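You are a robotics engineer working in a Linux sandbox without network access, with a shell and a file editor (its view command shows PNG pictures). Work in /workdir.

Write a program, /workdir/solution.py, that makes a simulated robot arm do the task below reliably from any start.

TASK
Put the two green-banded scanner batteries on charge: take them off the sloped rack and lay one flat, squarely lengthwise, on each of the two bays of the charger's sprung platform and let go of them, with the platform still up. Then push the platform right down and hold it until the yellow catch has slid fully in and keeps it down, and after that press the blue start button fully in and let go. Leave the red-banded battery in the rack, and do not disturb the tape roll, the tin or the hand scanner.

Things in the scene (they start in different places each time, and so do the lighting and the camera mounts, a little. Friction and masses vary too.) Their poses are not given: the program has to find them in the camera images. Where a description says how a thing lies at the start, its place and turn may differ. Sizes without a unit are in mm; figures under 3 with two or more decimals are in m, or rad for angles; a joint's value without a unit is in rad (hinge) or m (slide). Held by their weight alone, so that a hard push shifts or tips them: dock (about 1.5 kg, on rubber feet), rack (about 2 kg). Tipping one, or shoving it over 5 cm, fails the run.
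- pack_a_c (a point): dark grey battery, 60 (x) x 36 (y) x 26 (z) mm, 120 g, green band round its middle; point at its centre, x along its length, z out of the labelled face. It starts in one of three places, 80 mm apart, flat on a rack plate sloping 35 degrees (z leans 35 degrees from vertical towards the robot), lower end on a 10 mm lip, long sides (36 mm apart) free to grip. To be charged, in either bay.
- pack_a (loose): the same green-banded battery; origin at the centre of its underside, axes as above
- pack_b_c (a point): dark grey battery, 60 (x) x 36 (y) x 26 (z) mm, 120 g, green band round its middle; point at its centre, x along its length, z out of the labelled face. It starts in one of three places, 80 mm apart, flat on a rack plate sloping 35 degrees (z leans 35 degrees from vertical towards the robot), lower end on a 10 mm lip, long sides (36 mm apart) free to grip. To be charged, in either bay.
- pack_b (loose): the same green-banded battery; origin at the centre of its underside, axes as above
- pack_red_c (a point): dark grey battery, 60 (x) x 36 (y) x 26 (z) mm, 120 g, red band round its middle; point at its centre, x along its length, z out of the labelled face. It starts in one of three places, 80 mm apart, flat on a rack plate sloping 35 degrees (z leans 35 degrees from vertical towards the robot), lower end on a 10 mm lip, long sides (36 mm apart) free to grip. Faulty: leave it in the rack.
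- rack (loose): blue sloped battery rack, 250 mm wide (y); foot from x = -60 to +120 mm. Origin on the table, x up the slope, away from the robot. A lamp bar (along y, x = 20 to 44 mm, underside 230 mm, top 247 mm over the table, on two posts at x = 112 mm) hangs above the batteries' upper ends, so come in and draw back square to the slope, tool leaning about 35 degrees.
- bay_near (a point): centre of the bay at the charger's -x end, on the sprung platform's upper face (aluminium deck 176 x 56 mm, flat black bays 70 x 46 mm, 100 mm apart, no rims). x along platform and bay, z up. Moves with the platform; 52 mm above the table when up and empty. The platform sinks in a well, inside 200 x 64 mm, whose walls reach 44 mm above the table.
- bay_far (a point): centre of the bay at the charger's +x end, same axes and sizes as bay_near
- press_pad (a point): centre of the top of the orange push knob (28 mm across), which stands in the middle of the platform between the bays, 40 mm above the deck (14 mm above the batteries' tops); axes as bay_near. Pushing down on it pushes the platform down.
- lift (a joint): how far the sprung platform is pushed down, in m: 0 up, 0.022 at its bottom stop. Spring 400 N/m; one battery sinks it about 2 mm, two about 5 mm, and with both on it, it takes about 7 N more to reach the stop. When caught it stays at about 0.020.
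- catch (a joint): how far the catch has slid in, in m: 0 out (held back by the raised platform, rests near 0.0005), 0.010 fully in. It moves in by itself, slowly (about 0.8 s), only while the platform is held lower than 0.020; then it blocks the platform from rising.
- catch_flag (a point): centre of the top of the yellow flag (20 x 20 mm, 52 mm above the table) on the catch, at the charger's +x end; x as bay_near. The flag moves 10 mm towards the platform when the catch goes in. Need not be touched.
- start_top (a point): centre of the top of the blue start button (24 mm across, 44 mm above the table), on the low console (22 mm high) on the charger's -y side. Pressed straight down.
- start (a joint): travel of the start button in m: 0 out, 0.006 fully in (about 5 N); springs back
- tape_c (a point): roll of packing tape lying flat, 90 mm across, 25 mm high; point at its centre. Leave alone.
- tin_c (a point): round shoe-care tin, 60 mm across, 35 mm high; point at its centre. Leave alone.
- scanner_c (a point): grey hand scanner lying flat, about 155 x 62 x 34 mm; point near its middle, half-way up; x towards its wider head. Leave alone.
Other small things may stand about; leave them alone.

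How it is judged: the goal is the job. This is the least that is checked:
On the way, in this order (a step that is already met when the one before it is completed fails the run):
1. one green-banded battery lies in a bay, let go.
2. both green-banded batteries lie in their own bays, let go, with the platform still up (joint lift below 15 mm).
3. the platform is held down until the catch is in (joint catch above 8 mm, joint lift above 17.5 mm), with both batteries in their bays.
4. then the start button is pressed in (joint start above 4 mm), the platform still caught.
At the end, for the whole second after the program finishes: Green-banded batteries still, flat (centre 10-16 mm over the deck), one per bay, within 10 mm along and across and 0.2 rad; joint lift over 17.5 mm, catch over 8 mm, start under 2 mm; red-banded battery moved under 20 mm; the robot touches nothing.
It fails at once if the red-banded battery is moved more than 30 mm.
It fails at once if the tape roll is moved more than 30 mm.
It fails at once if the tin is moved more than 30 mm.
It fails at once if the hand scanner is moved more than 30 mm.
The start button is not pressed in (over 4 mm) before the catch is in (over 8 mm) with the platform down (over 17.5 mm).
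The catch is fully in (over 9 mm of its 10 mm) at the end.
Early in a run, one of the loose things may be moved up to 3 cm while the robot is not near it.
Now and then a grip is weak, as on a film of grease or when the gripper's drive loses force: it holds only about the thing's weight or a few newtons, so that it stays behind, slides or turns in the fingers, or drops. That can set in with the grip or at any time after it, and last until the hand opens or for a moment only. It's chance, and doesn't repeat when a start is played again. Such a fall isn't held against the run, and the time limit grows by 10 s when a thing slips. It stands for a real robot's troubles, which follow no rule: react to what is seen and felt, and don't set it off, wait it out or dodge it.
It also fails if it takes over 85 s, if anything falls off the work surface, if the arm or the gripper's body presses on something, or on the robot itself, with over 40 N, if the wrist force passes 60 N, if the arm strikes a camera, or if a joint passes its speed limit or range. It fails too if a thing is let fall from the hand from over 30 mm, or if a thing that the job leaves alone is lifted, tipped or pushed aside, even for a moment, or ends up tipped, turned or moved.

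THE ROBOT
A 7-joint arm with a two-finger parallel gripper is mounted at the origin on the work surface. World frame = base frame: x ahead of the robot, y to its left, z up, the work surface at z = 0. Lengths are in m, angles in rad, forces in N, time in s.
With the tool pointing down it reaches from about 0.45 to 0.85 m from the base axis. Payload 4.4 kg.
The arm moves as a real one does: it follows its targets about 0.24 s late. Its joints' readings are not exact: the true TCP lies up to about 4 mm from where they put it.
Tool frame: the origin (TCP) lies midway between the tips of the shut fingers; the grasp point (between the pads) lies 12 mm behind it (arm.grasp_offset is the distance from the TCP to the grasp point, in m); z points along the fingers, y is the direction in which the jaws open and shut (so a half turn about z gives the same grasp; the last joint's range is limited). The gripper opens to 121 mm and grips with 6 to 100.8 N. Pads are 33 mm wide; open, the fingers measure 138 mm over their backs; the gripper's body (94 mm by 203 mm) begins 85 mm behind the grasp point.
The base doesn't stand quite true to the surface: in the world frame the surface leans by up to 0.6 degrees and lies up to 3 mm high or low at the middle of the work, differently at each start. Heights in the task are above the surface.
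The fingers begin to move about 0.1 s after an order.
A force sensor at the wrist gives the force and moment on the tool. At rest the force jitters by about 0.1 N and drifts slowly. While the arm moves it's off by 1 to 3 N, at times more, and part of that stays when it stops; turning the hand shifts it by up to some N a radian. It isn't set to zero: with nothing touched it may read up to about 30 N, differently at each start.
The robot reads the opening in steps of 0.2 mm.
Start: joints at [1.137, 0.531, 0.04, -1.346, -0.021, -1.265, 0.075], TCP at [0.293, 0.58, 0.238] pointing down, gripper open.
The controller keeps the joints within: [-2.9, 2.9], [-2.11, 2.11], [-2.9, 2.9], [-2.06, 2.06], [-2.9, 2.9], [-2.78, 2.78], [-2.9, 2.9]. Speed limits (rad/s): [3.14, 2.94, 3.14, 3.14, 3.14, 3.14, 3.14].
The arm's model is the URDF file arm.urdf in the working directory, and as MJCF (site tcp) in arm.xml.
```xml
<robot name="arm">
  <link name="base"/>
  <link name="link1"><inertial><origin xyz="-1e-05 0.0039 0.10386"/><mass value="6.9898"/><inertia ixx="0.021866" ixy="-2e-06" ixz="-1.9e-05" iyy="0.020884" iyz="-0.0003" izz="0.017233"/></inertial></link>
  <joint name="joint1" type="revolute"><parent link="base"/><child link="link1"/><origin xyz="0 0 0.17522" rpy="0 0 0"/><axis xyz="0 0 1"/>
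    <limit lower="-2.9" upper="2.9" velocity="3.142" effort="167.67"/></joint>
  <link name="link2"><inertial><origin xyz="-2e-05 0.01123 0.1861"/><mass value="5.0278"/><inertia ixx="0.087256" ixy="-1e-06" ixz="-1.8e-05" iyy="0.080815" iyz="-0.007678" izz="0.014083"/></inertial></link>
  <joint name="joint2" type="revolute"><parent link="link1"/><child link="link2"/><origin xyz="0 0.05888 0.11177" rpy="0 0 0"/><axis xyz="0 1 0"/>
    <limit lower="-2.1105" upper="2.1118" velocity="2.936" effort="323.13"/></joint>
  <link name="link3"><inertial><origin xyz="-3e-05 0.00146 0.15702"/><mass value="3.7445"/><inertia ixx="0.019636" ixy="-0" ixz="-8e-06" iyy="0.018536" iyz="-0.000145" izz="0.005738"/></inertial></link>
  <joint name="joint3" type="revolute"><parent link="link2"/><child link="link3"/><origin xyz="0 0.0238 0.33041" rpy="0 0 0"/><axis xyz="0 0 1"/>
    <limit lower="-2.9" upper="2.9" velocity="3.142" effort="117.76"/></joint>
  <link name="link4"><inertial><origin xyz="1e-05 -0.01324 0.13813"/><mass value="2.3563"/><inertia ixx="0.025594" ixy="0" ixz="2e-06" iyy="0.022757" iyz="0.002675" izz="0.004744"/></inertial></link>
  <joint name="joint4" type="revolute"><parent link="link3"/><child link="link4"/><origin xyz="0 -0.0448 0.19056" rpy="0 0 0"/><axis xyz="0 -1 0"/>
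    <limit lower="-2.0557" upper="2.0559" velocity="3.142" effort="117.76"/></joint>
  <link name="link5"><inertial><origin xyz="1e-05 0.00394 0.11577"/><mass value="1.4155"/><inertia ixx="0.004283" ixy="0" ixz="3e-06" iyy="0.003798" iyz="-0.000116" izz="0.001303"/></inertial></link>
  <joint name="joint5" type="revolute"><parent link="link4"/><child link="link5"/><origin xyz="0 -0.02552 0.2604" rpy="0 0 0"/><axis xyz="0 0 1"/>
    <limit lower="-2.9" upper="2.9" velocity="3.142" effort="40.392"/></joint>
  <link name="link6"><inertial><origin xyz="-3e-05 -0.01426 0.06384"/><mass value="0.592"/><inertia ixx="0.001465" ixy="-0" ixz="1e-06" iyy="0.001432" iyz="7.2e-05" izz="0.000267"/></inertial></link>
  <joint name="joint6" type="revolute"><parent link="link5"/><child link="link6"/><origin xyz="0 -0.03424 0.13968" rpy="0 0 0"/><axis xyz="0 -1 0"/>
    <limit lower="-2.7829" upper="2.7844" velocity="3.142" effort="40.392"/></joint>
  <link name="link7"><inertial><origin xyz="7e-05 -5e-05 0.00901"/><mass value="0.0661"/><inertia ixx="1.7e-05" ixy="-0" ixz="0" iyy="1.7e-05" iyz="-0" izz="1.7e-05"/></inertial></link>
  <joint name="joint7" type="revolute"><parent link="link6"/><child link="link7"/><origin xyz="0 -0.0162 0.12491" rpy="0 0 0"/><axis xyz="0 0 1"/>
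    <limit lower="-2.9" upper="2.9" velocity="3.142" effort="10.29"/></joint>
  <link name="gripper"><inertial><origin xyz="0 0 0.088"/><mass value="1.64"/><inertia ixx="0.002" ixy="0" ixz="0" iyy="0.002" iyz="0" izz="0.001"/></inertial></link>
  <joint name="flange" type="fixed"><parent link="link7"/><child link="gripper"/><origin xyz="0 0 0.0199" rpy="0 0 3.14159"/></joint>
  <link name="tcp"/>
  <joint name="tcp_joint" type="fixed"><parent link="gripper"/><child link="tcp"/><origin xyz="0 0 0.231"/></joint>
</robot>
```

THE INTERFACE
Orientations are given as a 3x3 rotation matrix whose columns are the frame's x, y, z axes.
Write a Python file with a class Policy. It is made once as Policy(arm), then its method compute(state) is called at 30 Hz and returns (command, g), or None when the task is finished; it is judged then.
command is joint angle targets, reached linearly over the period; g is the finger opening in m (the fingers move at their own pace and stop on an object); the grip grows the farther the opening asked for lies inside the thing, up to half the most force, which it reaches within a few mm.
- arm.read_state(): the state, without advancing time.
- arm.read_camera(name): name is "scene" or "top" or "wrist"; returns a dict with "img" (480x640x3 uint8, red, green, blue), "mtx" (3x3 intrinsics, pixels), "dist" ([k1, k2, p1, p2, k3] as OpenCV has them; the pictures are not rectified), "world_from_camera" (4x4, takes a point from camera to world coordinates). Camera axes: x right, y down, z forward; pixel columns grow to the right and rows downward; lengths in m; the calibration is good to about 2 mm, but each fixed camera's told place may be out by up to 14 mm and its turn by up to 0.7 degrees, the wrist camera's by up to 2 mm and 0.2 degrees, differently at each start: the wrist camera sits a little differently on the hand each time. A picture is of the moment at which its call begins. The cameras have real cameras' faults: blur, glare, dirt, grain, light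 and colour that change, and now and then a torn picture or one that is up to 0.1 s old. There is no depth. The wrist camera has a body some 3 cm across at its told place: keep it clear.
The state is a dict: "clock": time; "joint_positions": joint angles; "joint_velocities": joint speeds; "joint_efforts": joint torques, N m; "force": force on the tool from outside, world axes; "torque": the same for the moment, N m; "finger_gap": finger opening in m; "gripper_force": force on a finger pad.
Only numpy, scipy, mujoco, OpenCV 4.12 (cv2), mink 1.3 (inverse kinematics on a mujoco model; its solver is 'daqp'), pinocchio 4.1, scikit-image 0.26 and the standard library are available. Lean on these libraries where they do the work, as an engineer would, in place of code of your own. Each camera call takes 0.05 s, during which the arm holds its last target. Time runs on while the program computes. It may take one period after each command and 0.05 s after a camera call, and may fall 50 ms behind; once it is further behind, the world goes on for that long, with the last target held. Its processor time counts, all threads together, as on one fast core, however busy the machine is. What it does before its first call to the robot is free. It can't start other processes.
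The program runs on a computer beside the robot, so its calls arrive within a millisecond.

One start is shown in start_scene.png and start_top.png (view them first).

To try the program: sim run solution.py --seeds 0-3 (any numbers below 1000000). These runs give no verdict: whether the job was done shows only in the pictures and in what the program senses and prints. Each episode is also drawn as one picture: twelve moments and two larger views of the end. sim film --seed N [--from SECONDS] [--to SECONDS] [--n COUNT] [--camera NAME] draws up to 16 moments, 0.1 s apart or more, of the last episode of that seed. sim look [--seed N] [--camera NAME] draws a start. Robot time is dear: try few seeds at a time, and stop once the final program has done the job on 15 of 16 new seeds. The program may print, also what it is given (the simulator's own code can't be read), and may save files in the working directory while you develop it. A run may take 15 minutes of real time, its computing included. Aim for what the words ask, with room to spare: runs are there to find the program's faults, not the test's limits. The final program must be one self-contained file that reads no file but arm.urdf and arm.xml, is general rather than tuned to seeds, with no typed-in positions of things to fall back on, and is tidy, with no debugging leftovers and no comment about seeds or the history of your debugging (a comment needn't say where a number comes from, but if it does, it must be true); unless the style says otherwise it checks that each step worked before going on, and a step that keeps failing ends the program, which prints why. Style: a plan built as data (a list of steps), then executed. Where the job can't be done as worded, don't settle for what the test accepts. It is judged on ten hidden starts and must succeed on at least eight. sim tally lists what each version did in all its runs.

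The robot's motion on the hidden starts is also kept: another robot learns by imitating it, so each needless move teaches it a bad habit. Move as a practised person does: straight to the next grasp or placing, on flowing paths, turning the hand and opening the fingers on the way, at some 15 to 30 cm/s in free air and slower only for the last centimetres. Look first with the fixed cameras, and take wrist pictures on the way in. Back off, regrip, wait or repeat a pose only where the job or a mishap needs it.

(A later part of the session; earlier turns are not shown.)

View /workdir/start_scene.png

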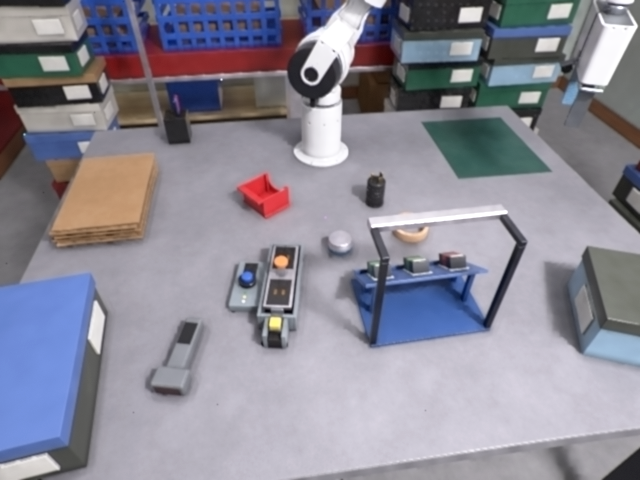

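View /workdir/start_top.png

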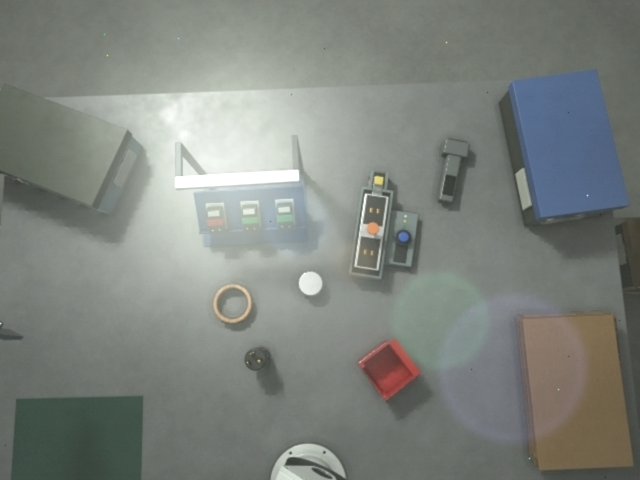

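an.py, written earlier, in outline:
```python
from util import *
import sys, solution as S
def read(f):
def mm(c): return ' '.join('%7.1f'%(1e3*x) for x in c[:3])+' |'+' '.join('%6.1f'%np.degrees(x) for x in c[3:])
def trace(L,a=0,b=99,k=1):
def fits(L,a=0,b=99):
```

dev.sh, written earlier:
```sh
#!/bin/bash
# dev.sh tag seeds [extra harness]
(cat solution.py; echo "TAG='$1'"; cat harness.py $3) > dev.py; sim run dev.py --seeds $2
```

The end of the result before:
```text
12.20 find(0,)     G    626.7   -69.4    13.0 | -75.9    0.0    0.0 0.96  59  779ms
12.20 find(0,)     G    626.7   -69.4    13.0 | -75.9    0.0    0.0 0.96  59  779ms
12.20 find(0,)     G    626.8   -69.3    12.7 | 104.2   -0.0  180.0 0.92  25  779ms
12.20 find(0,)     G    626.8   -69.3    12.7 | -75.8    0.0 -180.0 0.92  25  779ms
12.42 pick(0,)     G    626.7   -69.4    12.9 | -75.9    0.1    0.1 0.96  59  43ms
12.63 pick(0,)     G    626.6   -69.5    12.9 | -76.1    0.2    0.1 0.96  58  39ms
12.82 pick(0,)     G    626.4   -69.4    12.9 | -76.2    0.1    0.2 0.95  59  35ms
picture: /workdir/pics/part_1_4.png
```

```bash
cd /workdir; cat > tip.py <<'E'
_P2=Policy
class Policy(_P2):
    """first place(): set the pack down on its side or end instead"""
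    once=False
    def mv(s,*hs,v=TRAVEL):
        yield from s.go([Leg((lambda h=h:h),v) for h in hs])
    def place(s,i):
        if not s.once:
            s.once=True; mode=MODES[0]
            x,y=.61,(s.rack[1,3]-.125+s.charger.pose[1,3]+.04)/2-.01
            yaw=-1.45 if mode=='side' else 0; z0=.018
            yield from s.mv(frame((x-.05,y,.13),0,0),frame((x,y,.1),yaw,-.087))
            yield from s.mv(frame((x,y,z0),yaw,-.087),v=.1); yield from s.pause(.6)
            s.opening=.08; s.grip=None; yield from s.pause(.4)
            y0=.12 if mode=='side' else 0; z1=.026 if mode=='side' else .039
            yield from s.mv(frame((x,y,.07),yaw,0),frame((x,y,.07),y0,.55)); yield from s.mv(frame((x,y,.019),y0,.55),v=.08); yield from s.pause(.6)
            s.opening=.02; yield from s.pause(.7)
            yield from s.mv(frame((x,y,.06),y0,.5),frame((x,y,.06),y0,-.85)); yield from s.mv(frame((x,y,z1+.003),y0,-.85),v=.06); yield from s.pause(.6)
            s.opening=.085; yield from s.pause(.7)
            yield from s.mv(frame((x,y,.12),y0,-.6),frame((x-.03,y,.13),0,0)); s.opening=.054
            s.packs[i].pose=frame((x,y,.11))
            raise Failed('TEST')
        yield from super().place(i)
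E
(echo "MODES=['side']"; cat tip.py) > t_side.py; (echo "MODES=['end']"; cat tip.py) > t_end.py; ./dev.sh g 3-3 t_side.py; ./dev.sh g 4-4 t_end.py;  python -c "
from an import *
for f in ('2924','7276'):
  L=read(f'data/rg_{f}.pkl');print([(r['st']['clock'],r['cur'],mm(S.coordinates(r['packs'][0])),mm(r['hand'])) for r,p in zip(L[1:],L) if r['cur']!=p['cur']][1:6])"
```

```text
seed 3: ran (37.39 s, 0.16 s of it while the program computed)
  peaks (forces smoothed over 0.04 s; joint_speed as a share of its limit): {'wrist_N': 30.8, 'joint_speed': 0.57}
  printed:
    data/rg_2924.pkl
    17.0 s: 'lay the pack in the near bay' failed: TEST
    Done after 36.1 s.
    0.0:survey() 0.0:pick(0,) 3.9:place(0,) 17.07:find(0,) 17.6:pick(0,) 21.76:place(0,) 25.02:confirm(0,) 25.02:pick(1,) 28.14:place(1,) 30.98:confirm(1,) 30.98:confirm(0,) 30.98:latch() 33.56:press_start()
seed 3 drawn, picture: /workdir/pics/film_43_3.png
1 run
seed 4: ran (37.66 s, 0.57 s of it while the program computed)
  peaks (forces smoothed over 0.04 s; joint_speed as a share of its limit): {'wrist_N': 7.21, 'joint_speed': 0.55}
  printed:
    data/rg_7276.pkl
    14.3 s: 'lay the pack in the near bay' failed: TEST
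    18.9 s: 'pick the pack for the near bay' failed: the pack is not where it was expected
    23.2 s: 'find the pack for the near bay' failed: the pack is nowhere to be seen
    26.4 s: 'find the pack for the near bay' failed: the pack is nowhere to be seen
    29.7 s: 'find the pack for the near bay' failed: the pack is nowhere to be seen
    33.0 s: 'find the pack for the near bay' failed: the pack is nowhere to be seen
    36.2 s: 'find the pack for the near bay' failed: the pack is nowhere to be seen
    Giving up: 'find the pack for the near bay' has failed 5 times.
    0.0:survey() 0.0:pick(0,) 3.77:place(0,) 14.33:find(0,) 16.23:pick(0,) 18.96:find(0,) 23.27:find(0,) 26.53:find(0,) 29.79:find(0,) 33.07:find(0,)
seed 4 drawn, picture: /workdir/pics/film_44_4.png
1 run
[(17.0667, 'find(0,)', '  610.0   -91.7   110.0 |   0.0    0.0    0.0', '  594.5   -90.9   125.9 |   2.9  -13.6    0.1'), (17.6, 'pick(0,)', '  606.8   -61.4    12.6 | -79.0    0.0   -0.1', '  580.8   -91.0   130.1 |   0.1   -0.1    0.1'), (21.7583, 'place(0,)', '  607.0   -62.1    24.4 | -79.0   -0.3    0.3', '  607.0   -62.1    20.6 | -79.0   -0.3    0.3'), (25.025, 'pick(1,)', '  501.3  -244.6    60.6 |   4.0    0.6   -0.9', '  500.2  -245.8    67.2 |   3.7   -0.2   -0.0'), (28.1417, 'place(1,)', '  501.3  -244.6    60.6 |   4.0    0.6   -0.9', '  618.3    70.5    81.7 |  11.0   30.4   -0.7')]
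[(14.3333, 'find(0,)', '  610.0   -68.6   110.0 |   0.0    0.0    0.0', '  595.3   -67.0   125.5 |   0.2  -14.0    0.2'), (16.225, 'pick(0,)', '  683.5    59.7    87.0 | -66.1  -14.0   22.7', '  670.3    58.2   240.0 |   5.1   -9.8   -0.0'), (18.9583, 'find(0,)', '  683.5    59.7    87.0 | -66.1  -14.0   22.7', '  680.7    -7.0   144.9 | -51.3  -41.0   29.7')]
```

```bash
cd /workdir; python -c "
from an import *
L=read('data/rg_7276.pkl');fits(L,14.5,20);sheet(L,[14.9,16.2,17.5,19.4,21.5,23],sc=.9)" | awk '$(NF-3)>0.45 || $(NF-2)>0.45'
```

View /workdir/m.png

```bash
cd /workdir; sim film --seed 3 --from 6 --to 16 --n 12
```

```text
14.87 find(0,)     G    699.1   116.7    30.0 | -82.0   90.0   67.6 0.44   4 BAD 869ms
14.87 find(0,)     G    699.1   116.7    30.0 |  98.8  -90.0  113.2 0.46   4 BAD 869ms
14.87 find(0,)     G    699.1   116.7    30.0 |  98.8  -90.0  -66.8 0.46   4 BAD 869ms
14.87 find(0,)     G    699.5   116.8    30.0 | -48.2   90.0 -147.0 0.50   5 BAD 869ms
14.87 find(0,)     G    694.5    69.4    81.2 |  10.7   35.0   -0.1 0.17   6 BAD 869ms
14.87 find(0,)     G    693.5    67.4    80.2 |-170.1  -35.0   -0.4 0.22   9 BAD 869ms
14.87 find(0,)     G    695.6    68.6    81.8 |  11.0   35.0  179.7 0.07   1 BAD 869ms
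14.87 find(0,)     G    695.6    68.7    81.8 |-169.0  -35.0 -179.7 0.07   2 BAD 869ms
14.87 find(0,)     G    688.2    60.5    87.3 | -71.2  -11.1   37.1 0.60  26  869ms
14.87 find(0,)     G    691.8    72.4    70.0 | -48.5   -3.9   34.7 0.29  11 BAD 869ms
14.87 find(0,)     G    683.5    63.4    86.7 | -61.7  -25.0    2.2 0.60  23  869ms
14.87 find(0,)     G    688.7    61.0    87.4 | -66.5  -10.3   14.8 0.63  24  869ms
14.87 find(0,)     G    691.1    69.9    70.0 |-128.2   -4.6  -40.4 0.27  12 BAD 869ms
14.87 find(0,)     G    683.5    59.7    87.0 | -66.1  -14.0   22.7 0.65  26  869ms
14.87 find(0,)     G    688.3    59.7    91.0 | -71.4  -15.8   52.9 0.59  25  869ms
14.87 find(0,)     G    685.6    52.7    95.9 | -71.2   -4.1   25.4 0.57  23  869ms
14.87 find(0,)     G    681.1    61.2    91.3 | -58.2  -29.6   28.5 0.61  24  869ms
14.87 find(0,)     G    690.6    97.0    18.0 | -47.9   -0.1   90.0 0.20  13 BAD 869ms
14.87 find(0,)     G    689.1   107.0    13.1 |  15.4   -0.0   -0.0 0.23   8 BAD 869ms
14.87 find(0,)     G    686.3   104.4    13.0 |-129.8    0.0  180.0 0.11   2 BAD 869ms
14.87 find(0,)     G    686.3   104.4    13.0 |  50.2   -0.0 -180.0 0.11   2 BAD 869ms
14.87 find(0,)     G    687.2    67.0    80.9 |   1.6   34.6    5.1 0.26  10 BAD 869ms
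14.87 find(0,)     G    685.8    68.2    79.8 |-171.2  -35.0   -0.9 0.19   8 BAD 869ms
14.87 find(0,)     G    689.4    66.2    82.0 |  11.5   35.0  179.4 0.12   3 BAD 869ms
14.87 find(0,)     G    689.4    66.2    81.9 |-168.5  -35.0 -179.4 0.12   3 BAD 869ms
14.87 find(0,)     G    688.7  -279.4    18.0 |  30.2    0.1  -90.0 0.21  13 BAD 869ms
14.87 find(0,)     G    693.5  -280.2    12.9 |  63.6   -0.0    0.1 0.20   9 BAD 869ms
14.87 find(0,)     G    685.9  -280.9    13.0 | 129.9   -0.0  180.0 0.17   3 BAD 869ms
14.87 find(0,)     G    685.8  -281.0    13.0 | -50.2    0.0 -180.0 0.17   3 BAD 869ms
14.87 find(0,)     G    603.6  -292.2    29.9 | -93.1  -89.8 -172.5 0.34  17 BAD 869ms
14.87 find(0,)     G    599.9  -291.4    30.0 | -77.5  -89.7 -157.9 0.35  18 BAD 869ms
14.87 find(0,)     G    611.2  -289.9    13.0 |  49.9    0.0    0.0 0.11   4 BAD 869ms
14.87 find(0,)     G    604.0  -292.3    29.9 |-128.3  -89.7  154.3 0.31  16 BAD 869ms
14.87 find(0,)     G    617.8  -249.7    61.9 |  41.4   15.4   30.4 0.14   9 BAD 869ms
14.87 find(0,)     G    611.7  -247.7    70.3 | -87.6   -0.4   88.5 0.14   2 BAD 869ms
14.87 find(0,)     G    611.7  -247.7    70.3 |  92.4    0.4   91.5 0.14   2 BAD 869ms
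14.87 find(0,)     G    610.6  -281.0    26.2 |  52.6   -0.4    5.2 0.15   6 BAD 869ms
14.87 find(0,)     G    612.0  -233.5    66.7 |  85.8   34.9  -87.9 0.15   3 BAD 869ms
14.87 find(0,)     G    618.2  -246.2    50.4 |  33.3   32.8   35.1 0.05   1 BAD 869ms
14.87 find(0,)     G    623.6  -248.2    76.6 |  45.3    6.9   29.5 0.21  10 BAD 869ms
14.87 find(0,)     G    619.1  -240.0    82.7 |  33.0    1.3   31.0 0.16   9 BAD 869ms
14.87 find(0,)     G    628.5  -248.8    75.9 |  59.6   17.9   21.7 0.32  14 BAD 869ms
14.87 find(0,)     G    619.6  -292.3    13.0 |  59.3    0.0   -0.0 0.19   7 BAD 869ms
14.87 find(0,)     G    616.7  -290.7    13.0 |  99.7    0.0   -0.0 0.12   5 BAD 869ms
14.87 find(0,)     G    614.9  -293.9    29.9 | 151.9  -90.0   98.0 0.11   5 BAD 869ms
14.87 find(0,)     G    617.2  -294.8    29.9 |-128.6  -89.7  153.8 0.37  16 BAD 869ms
16.23 find(0,)     G    597.0   190.4    13.0 |  -9.0    0.0    0.0 0.13   8 BAD 340ms
16.23 find(0,)     G    603.3   186.5    18.0 | 167.8    0.0  -90.0 0.05   1 BAD 340ms
16.23 find(0,)     G    603.3   186.5    18.0 | -12.2   -0.0   90.0 0.05   1 BAD 340ms
16.23 find(0,)     G    603.3   186.5    18.0 | -12.2   -0.0  -90.0 0.05   1 BAD 340ms
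16.23 find(0,)     T    785.6   122.5    -0.0 |   0.0    0.0   -0.0 0.26   7 BAD 340ms
16.23 find(0,)     T    785.6   122.6    -0.0 |   0.0    0.0   -0.0 0.26   7 BAD 340ms
16.23 find(0,)     N    685.6    88.9    -0.1 |   0.0    0.0   -0.0 0.27   8 BAD 340ms
16.23 find(0,)     N    686.4    84.4    -0.1 |   0.0    0.0   -0.0 0.27   7 BAD 340ms
16.44 pick(0,)     G    681.7    55.5    84.6 | -65.2  -13.9   22.9 0.22  16 BAD 44ms
16.44 pick(0,)     G    678.8    85.3    86.9 | -66.0  -13.9   22.7 0.19  14 BAD 44ms
16.66 pick(0,)     G    683.8    55.1    85.1 | -60.2  -11.5   24.0 0.17  12 BAD 61ms
16.66 pick(0,)     G    676.1    85.8    87.1 | -60.3  -11.6   24.0 0.17  12 BAD 61ms
16.84 pick(0,)     G    684.5    58.9    86.8 | -53.9   -8.9   25.2 0.21  15 BAD 30ms
16.84 pick(0,)     G    685.7    85.6    87.6 | -67.2  -14.5   22.3 0.23  16 BAD 30ms
17.06 pick(0,)     G    681.3    59.1    85.9 | -64.4  -13.2   23.2 0.16  11 BAD 61ms
17.06 pick(0,)     G    686.8    81.3    87.9 | -68.4  -15.2   22.0 0.20  14 BAD 61ms
17.24 pick(0,)     G    681.8    57.9    86.1 | -64.4  -13.6   23.1 0.21  15 BAD 66ms
17.24 pick(0,)     G    684.2    81.8    86.3 | -64.5  -13.3   23.0 0.16  12 BAD 66ms
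17.46 pick(0,)     G    685.1    61.9    88.7 | -63.7  -13.1   23.2 0.33  21 BAD 31ms
17.46 pick(0,)     G    682.0    80.8    86.4 | -59.3  -11.1   24.6 0.27  17 BAD 31ms
17.64 pick(0,)     G    681.3    62.4    87.4 | -62.3  -12.5   23.7 0.27  17 BAD 42ms
17.64 pick(0,)     G    690.2    74.5    87.6 | -70.1  -15.7   21.7 0.23  15 BAD 42ms
17.64 pick(0,)     G    653.8    45.7    86.7 | -69.3  -15.3   21.8 0.11   7 BAD 42ms
17.86 pick(0,)     G    684.3    62.8    88.3 | -67.0  -13.8   22.6 0.34  21 BAD 63ms
17.86 pick(0,)     G    684.9    69.7    86.1 | -69.0  -15.1   21.8 0.26  16 BAD 63ms
18.04 pick(0,)     G    681.2    61.4    86.4 | -67.0  -13.8   22.4 0.34  22 BAD 34ms
18.04 pick(0,)     G    689.4    69.9    89.3 | -60.3  -11.9   23.8 0.29  18 BAD 34ms
18.26 pick(0,)     G    681.2    61.7    86.8 | -63.7  -12.5   23.3 0.32  20 BAD 54ms
18.26 pick(0,)     G    689.1    71.2    88.3 | -61.5  -12.1   23.6 0.38  24 BAD 54ms
18.44 pick(0,)     G    681.6    60.4    86.6 | -63.7  -12.8   22.9 0.32  20 BAD 72ms
18.44 pick(0,)     G    689.0    72.1    88.1 | -62.0  -12.0   23.6 0.36  23 BAD 72ms
18.66 pick(0,)     G    681.7    60.0    86.7 | -63.6  -13.0   23.1 0.33  21 BAD 50ms
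18.66 pick(0,)     G    689.1    71.5    88.1 | -62.0  -12.1   23.5 0.36  23 BAD 50ms
18.84 pick(0,)     G    681.1    61.3    86.7 | -63.7  -12.2   22.9 0.31  20 BAD 68ms
18.84 pick(0,)     G    689.1    71.8    88.1 | -61.9  -12.0   23.7 0.38  24 BAD 68ms
19.49 find(0,)     G    614.9   -68.3    30.0 |  11.3   89.9 -176.5 0.34   8 BAD 523ms
19.49 find(0,)     G    614.9   -68.2    30.0 |-176.7  -89.9  168.5 0.35   8 BAD 523ms
19.49 find(0,)     G    614.9   -68.3    30.0 |-168.0  -89.9   -2.8 0.35   8 BAD 523ms
19.49 find(0,)     G    614.9   -68.3    30.0 |  12.0   89.9    2.9 0.34   8 BAD 523ms
19.49 find(0,)     G    625.7   -95.3    26.1 | 120.7   -3.1   89.0 0.27   5 BAD 523ms
19.49 find(0,)     G    625.7   -95.4    26.1 | -59.4    3.2   90.8 0.28   5 BAD 523ms
19.49 find(0,)     G    618.4   -81.5    24.3 | 124.2   35.0  -92.2 0.26   5 BAD 523ms
19.49 find(0,)     G    618.3   -81.3    23.9 | 124.2   35.0   87.8 0.26   5 BAD 523ms
19.49 find(0,)     G    619.9   -95.8    28.8 | -59.8    3.5  173.0 0.17   4 BAD 523ms
19.49 find(0,)     G    621.8  -100.3    28.0 | -53.8    7.5   66.2 0.12   7 BAD 523ms
19.49 find(0,)     G    631.7   -94.1    30.7 | -60.2   -1.9  112.3 0.15   3 BAD 523ms
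19.49 find(0,)     G    623.3   -88.3    25.8 | -57.3  -13.6   94.0 0.32   6 BAD 523ms
19.49 find(0,)     G    626.3  -101.5    27.3 | -59.2   23.6   81.2 0.28   6 BAD 523ms
19.49 find(0,)     G    615.5   -68.1    30.1 |  16.1   89.9  174.1 0.44  10 BAD 523ms
19.49 find(0,)     G    615.5   -68.1    30.1 |-163.8  -89.9 -173.9 0.45  10 BAD 523ms
19.49 find(0,)     G    615.5   -68.1    30.1 |-162.8  -89.9    7.1 0.45  10 BAD 523ms
19.49 find(0,)     G    615.5   -68.1    30.1 |  15.1   89.9   -4.9 0.45  10 BAD 523ms
19.49 find(0,)     G    846.9   312.1    30.1 | 172.9   90.0  174.0 0.05   1 BAD 523ms
19.49 find(0,)     G    846.9   312.1    30.1 |  -7.1  -90.0 -174.0 0.05   1 BAD 523ms
19.49 find(0,)     G    846.9   312.1    30.1 |  -7.1  -90.0    6.0 0.05   1 BAD 523ms
19.49 find(0,)     G    846.9   312.1    30.1 | 172.9   90.0   -6.0 0.05   1 BAD 523ms
```

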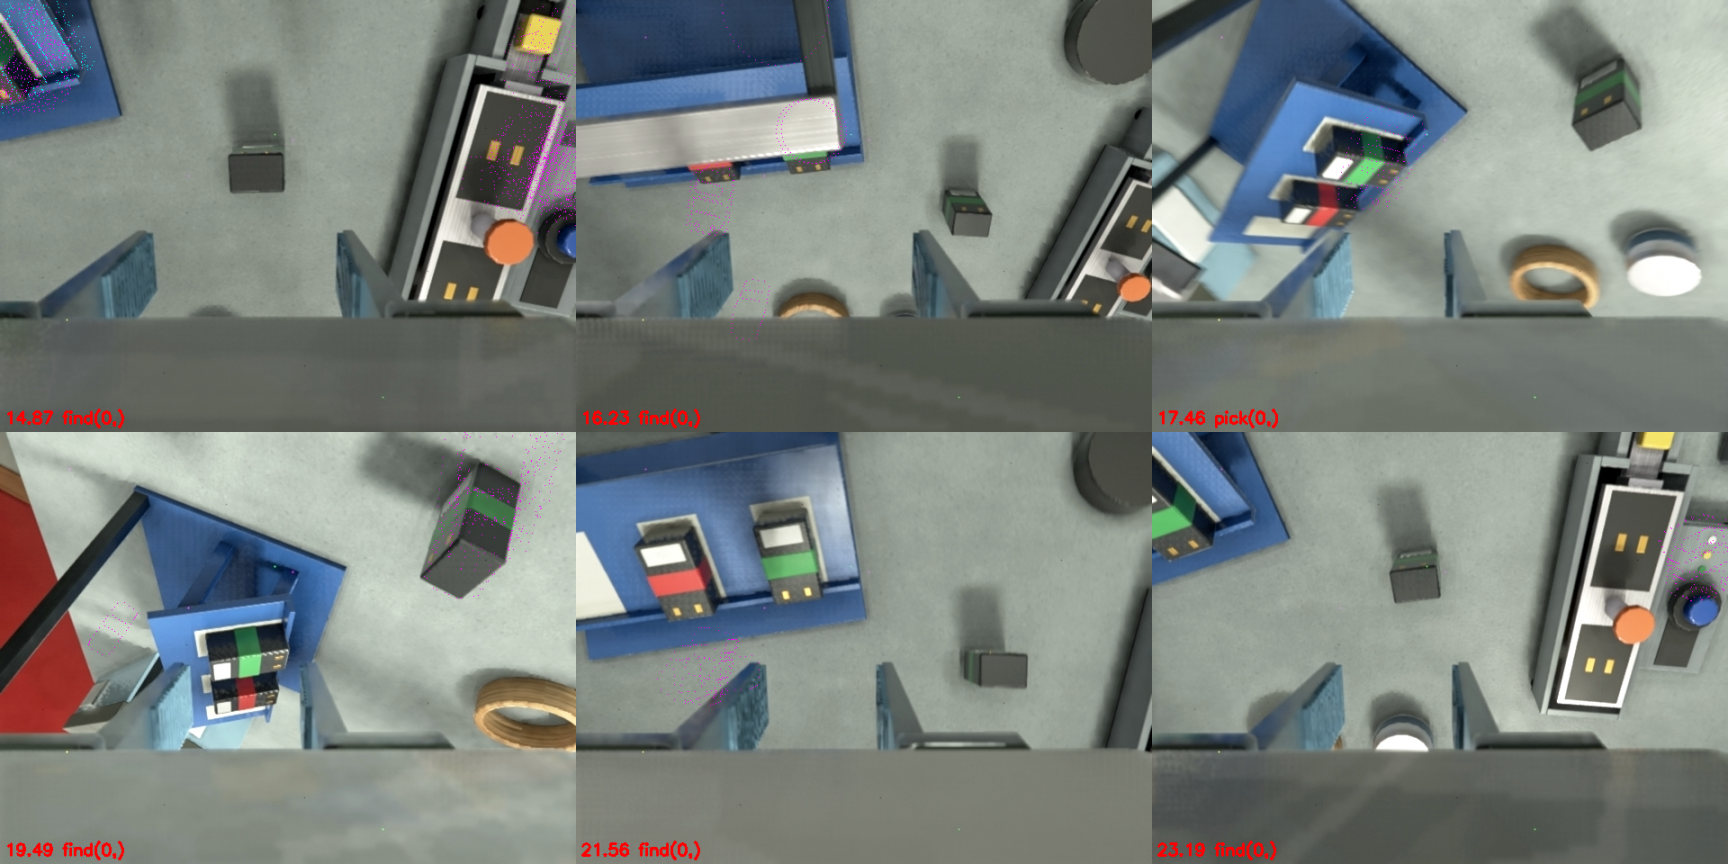

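```text
picture: /workdir/pics/part_2_3.png
```

View /workdir/pics/part_2_3.png

```bash
cd /workdir; python -c "
from an import *
L=read('data/rg_2924.pkl');trace(L,7,16,8)"
```

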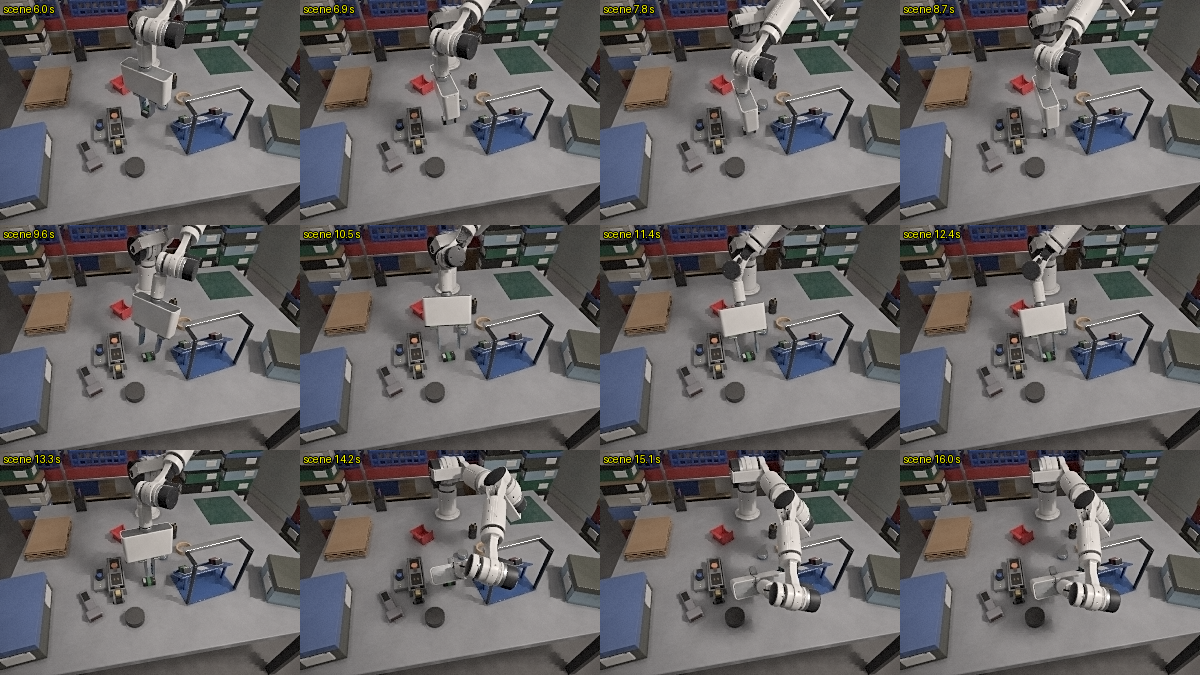

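```text
 7.07 place(0,)      610.0   -91.3    72.4 | -82.9   -5.0   -0.0 v106 F  -0.1  -1.2  -0.9 g35.9 50 lz36.7 1ms
 7.33 place(0,)      610.0   -91.6    45.6 | -83.1   -5.0   -0.0 v100 F  -1.2  -1.2  -0.9 g35.9 50 lz18.0 1ms
 7.60 place(0,)      609.7   -91.8    22.1 | -83.1   -5.0   -0.1 v 61 F  -0.6  -1.0  -1.8 g35.9 50 lz18.0 2ms
 7.87 place(0,)      610.2   -91.7    18.5 | -83.1   -5.0    0.0 v  2 F  -0.4  -1.0  -1.3 g35.9 50 lz18.0 0ms
 8.13 place(0,)      610.2   -91.8    18.4 | -83.1   -5.0    0.0 v  1 F  -0.4  -0.8  -0.1 g51.1 0 lz18.0 1ms
 8.40 place(0,)      610.1   -91.7    18.3 | -83.1   -5.0    0.0 v  1 F  -0.4  -0.9  -0.1 g79.6 0 lz44.0 0ms
 8.67 place(0,)      608.4   -93.7    27.5 | -83.3   -3.8   -0.3 v122 F  -0.8  -1.3  -1.3 g79.9 0 lz70.0 1ms
 8.93 place(0,)      610.8   -91.7    66.9 | -78.5    1.1    0.2 v 70 F   0.4  -1.3   1.1 g79.9 0 lz70.0 1ms
 9.20 place(0,)      610.1   -91.8    69.4 | -66.5    5.8    0.2 v  1 F  -0.1  -0.7  -0.1 g79.9 0 lz70.0 2ms
 9.47 place(0,)      610.1   -91.9    69.5 | -53.5   10.3    0.2 v  1 F  -0.1  -1.2   0.4 g79.9 0 lz70.0 1ms
 9.73 place(0,)      610.5   -91.1    69.5 | -40.4   14.8    0.4 v  4 F   0.2  -1.2   0.2 g79.9 0 lz70.0 3ms
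10.00 place(0,)      610.5   -89.5    69.3 | -27.4   19.2    0.5 v 11 F  -0.2  -0.6  -0.8 g79.9 0 lz70.0 3ms
10.27 place(0,)      609.6   -88.8    69.1 | -15.6   23.3    0.5 v  5 F   0.3  -0.8   0.1 g79.9 0 lz70.0 1ms
10.53 place(0,)      607.7   -89.2    68.1 |  -4.2   26.9    0.5 v 10 F  -0.1  -0.3   0.4 g79.9 0 lz56.7 0ms
10.80 place(0,)      608.4   -90.9    62.0 |   5.0   30.6    0.5 v 54 F  -0.7  -0.7   0.3 g79.9 0 lz35.3 2ms
11.07 place(0,)      609.9   -90.3    42.6 |   6.8   31.4    0.1 v 78 F   0.1  -0.1  -0.3 g79.9 0 lz19.0 2ms
11.33 place(0,)      609.7   -91.0    22.9 |   6.9   31.4    0.0 v 57 F  -0.3  -0.4  -0.5 g79.9 0 lz19.0 1ms
11.60 place(0,)      610.1   -91.6    19.4 |   6.9   31.5   -0.0 v  3 F  -0.1  -0.6  -0.1 g79.9 0 lz19.0 1ms
11.87 place(0,)      610.2   -91.6    19.5 |   6.9   31.6    0.0 v  1 F   0.0  -0.5  -0.2 g74.4 0 lz19.0 1ms
12.13 place(0,)      610.2   -91.7    19.3 |   6.9   31.5    0.0 v  1 F  -0.7  -0.1   2.6 g59.4 50 lz19.0 1ms
12.40 place(0,)      610.1   -91.7    19.1 |   6.9   31.5    0.0 v  0 F   0.0  -0.2   0.4 g60.1 3 lz27.7 1ms
12.67 place(0,)      607.5   -92.6    20.9 |   6.5   30.9    0.2 v 48 F  -0.3  -0.3  -1.7 g59.9 3 lz60.0 1ms
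12.93 place(0,)      607.9   -88.3    52.9 |   6.5   26.0    1.0 v100 F   0.2   1.4   0.7 g22.0 0 lz60.0 1ms
13.20 place(0,)      611.1   -85.8    58.5 |   7.2   13.6    1.3 v 11 F  -0.3  -0.1  -0.0 g20.0 0 lz60.0 2ms
13.47 place(0,)      612.0   -87.4    58.6 |   7.4   -0.5    0.9 v 11 F   0.7  -0.5   0.1 g20.0 0 lz60.0 1ms
13.73 place(0,)      611.8   -89.7    59.1 |   7.2  -14.4    0.5 v  6 F   0.0  -1.1  -0.2 g20.0 0 lz60.0 1ms
14.00 place(0,)      611.9   -90.8    59.5 |   7.1  -28.2    0.3 v  3 F  -0.7   0.1   0.2 g20.0 0 lz60.0 1ms
14.27 place(0,)      612.6   -90.9    59.0 |   7.0  -41.8    0.2 v 14 F  -0.0   0.2  -0.2 g20.0 0 lz46.0 1ms
14.53 place(0,)      609.8   -93.7    48.2 |   6.7  -48.4   -0.1 v 39 F  -0.2  -0.5  -1.0 g20.0 0 lz30.0 3ms
14.80 place(0,)      610.1   -91.8    37.5 |   6.8  -48.6   -0.0 v 55 F   2.8  -0.7   4.1 g20.0 4 lz29.0 1ms
15.07 place(0,)      609.0   -91.8    36.8 |   6.6  -49.0   -0.3 v  1 F   4.4   1.8  29.7 g20.0 15 lz29.0 3ms
15.33 place(0,)      609.0   -91.8    36.8 |   6.6  -49.0   -0.3 v  1 F   4.5   1.8  29.9 g20.0 15 lz29.0 1ms
15.60 place(0,)      608.8   -93.0    36.8 |   6.5  -49.1   -0.6 v  0 F   0.1  -6.3  28.0 g56.8 14 lz29.0 1ms
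15.87 place(0,)      608.7   -92.9    36.9 |   6.5  -49.1   -0.5 v  1 F   0.3  -6.6  29.1 g84.5 15 lz29.0 1ms
```

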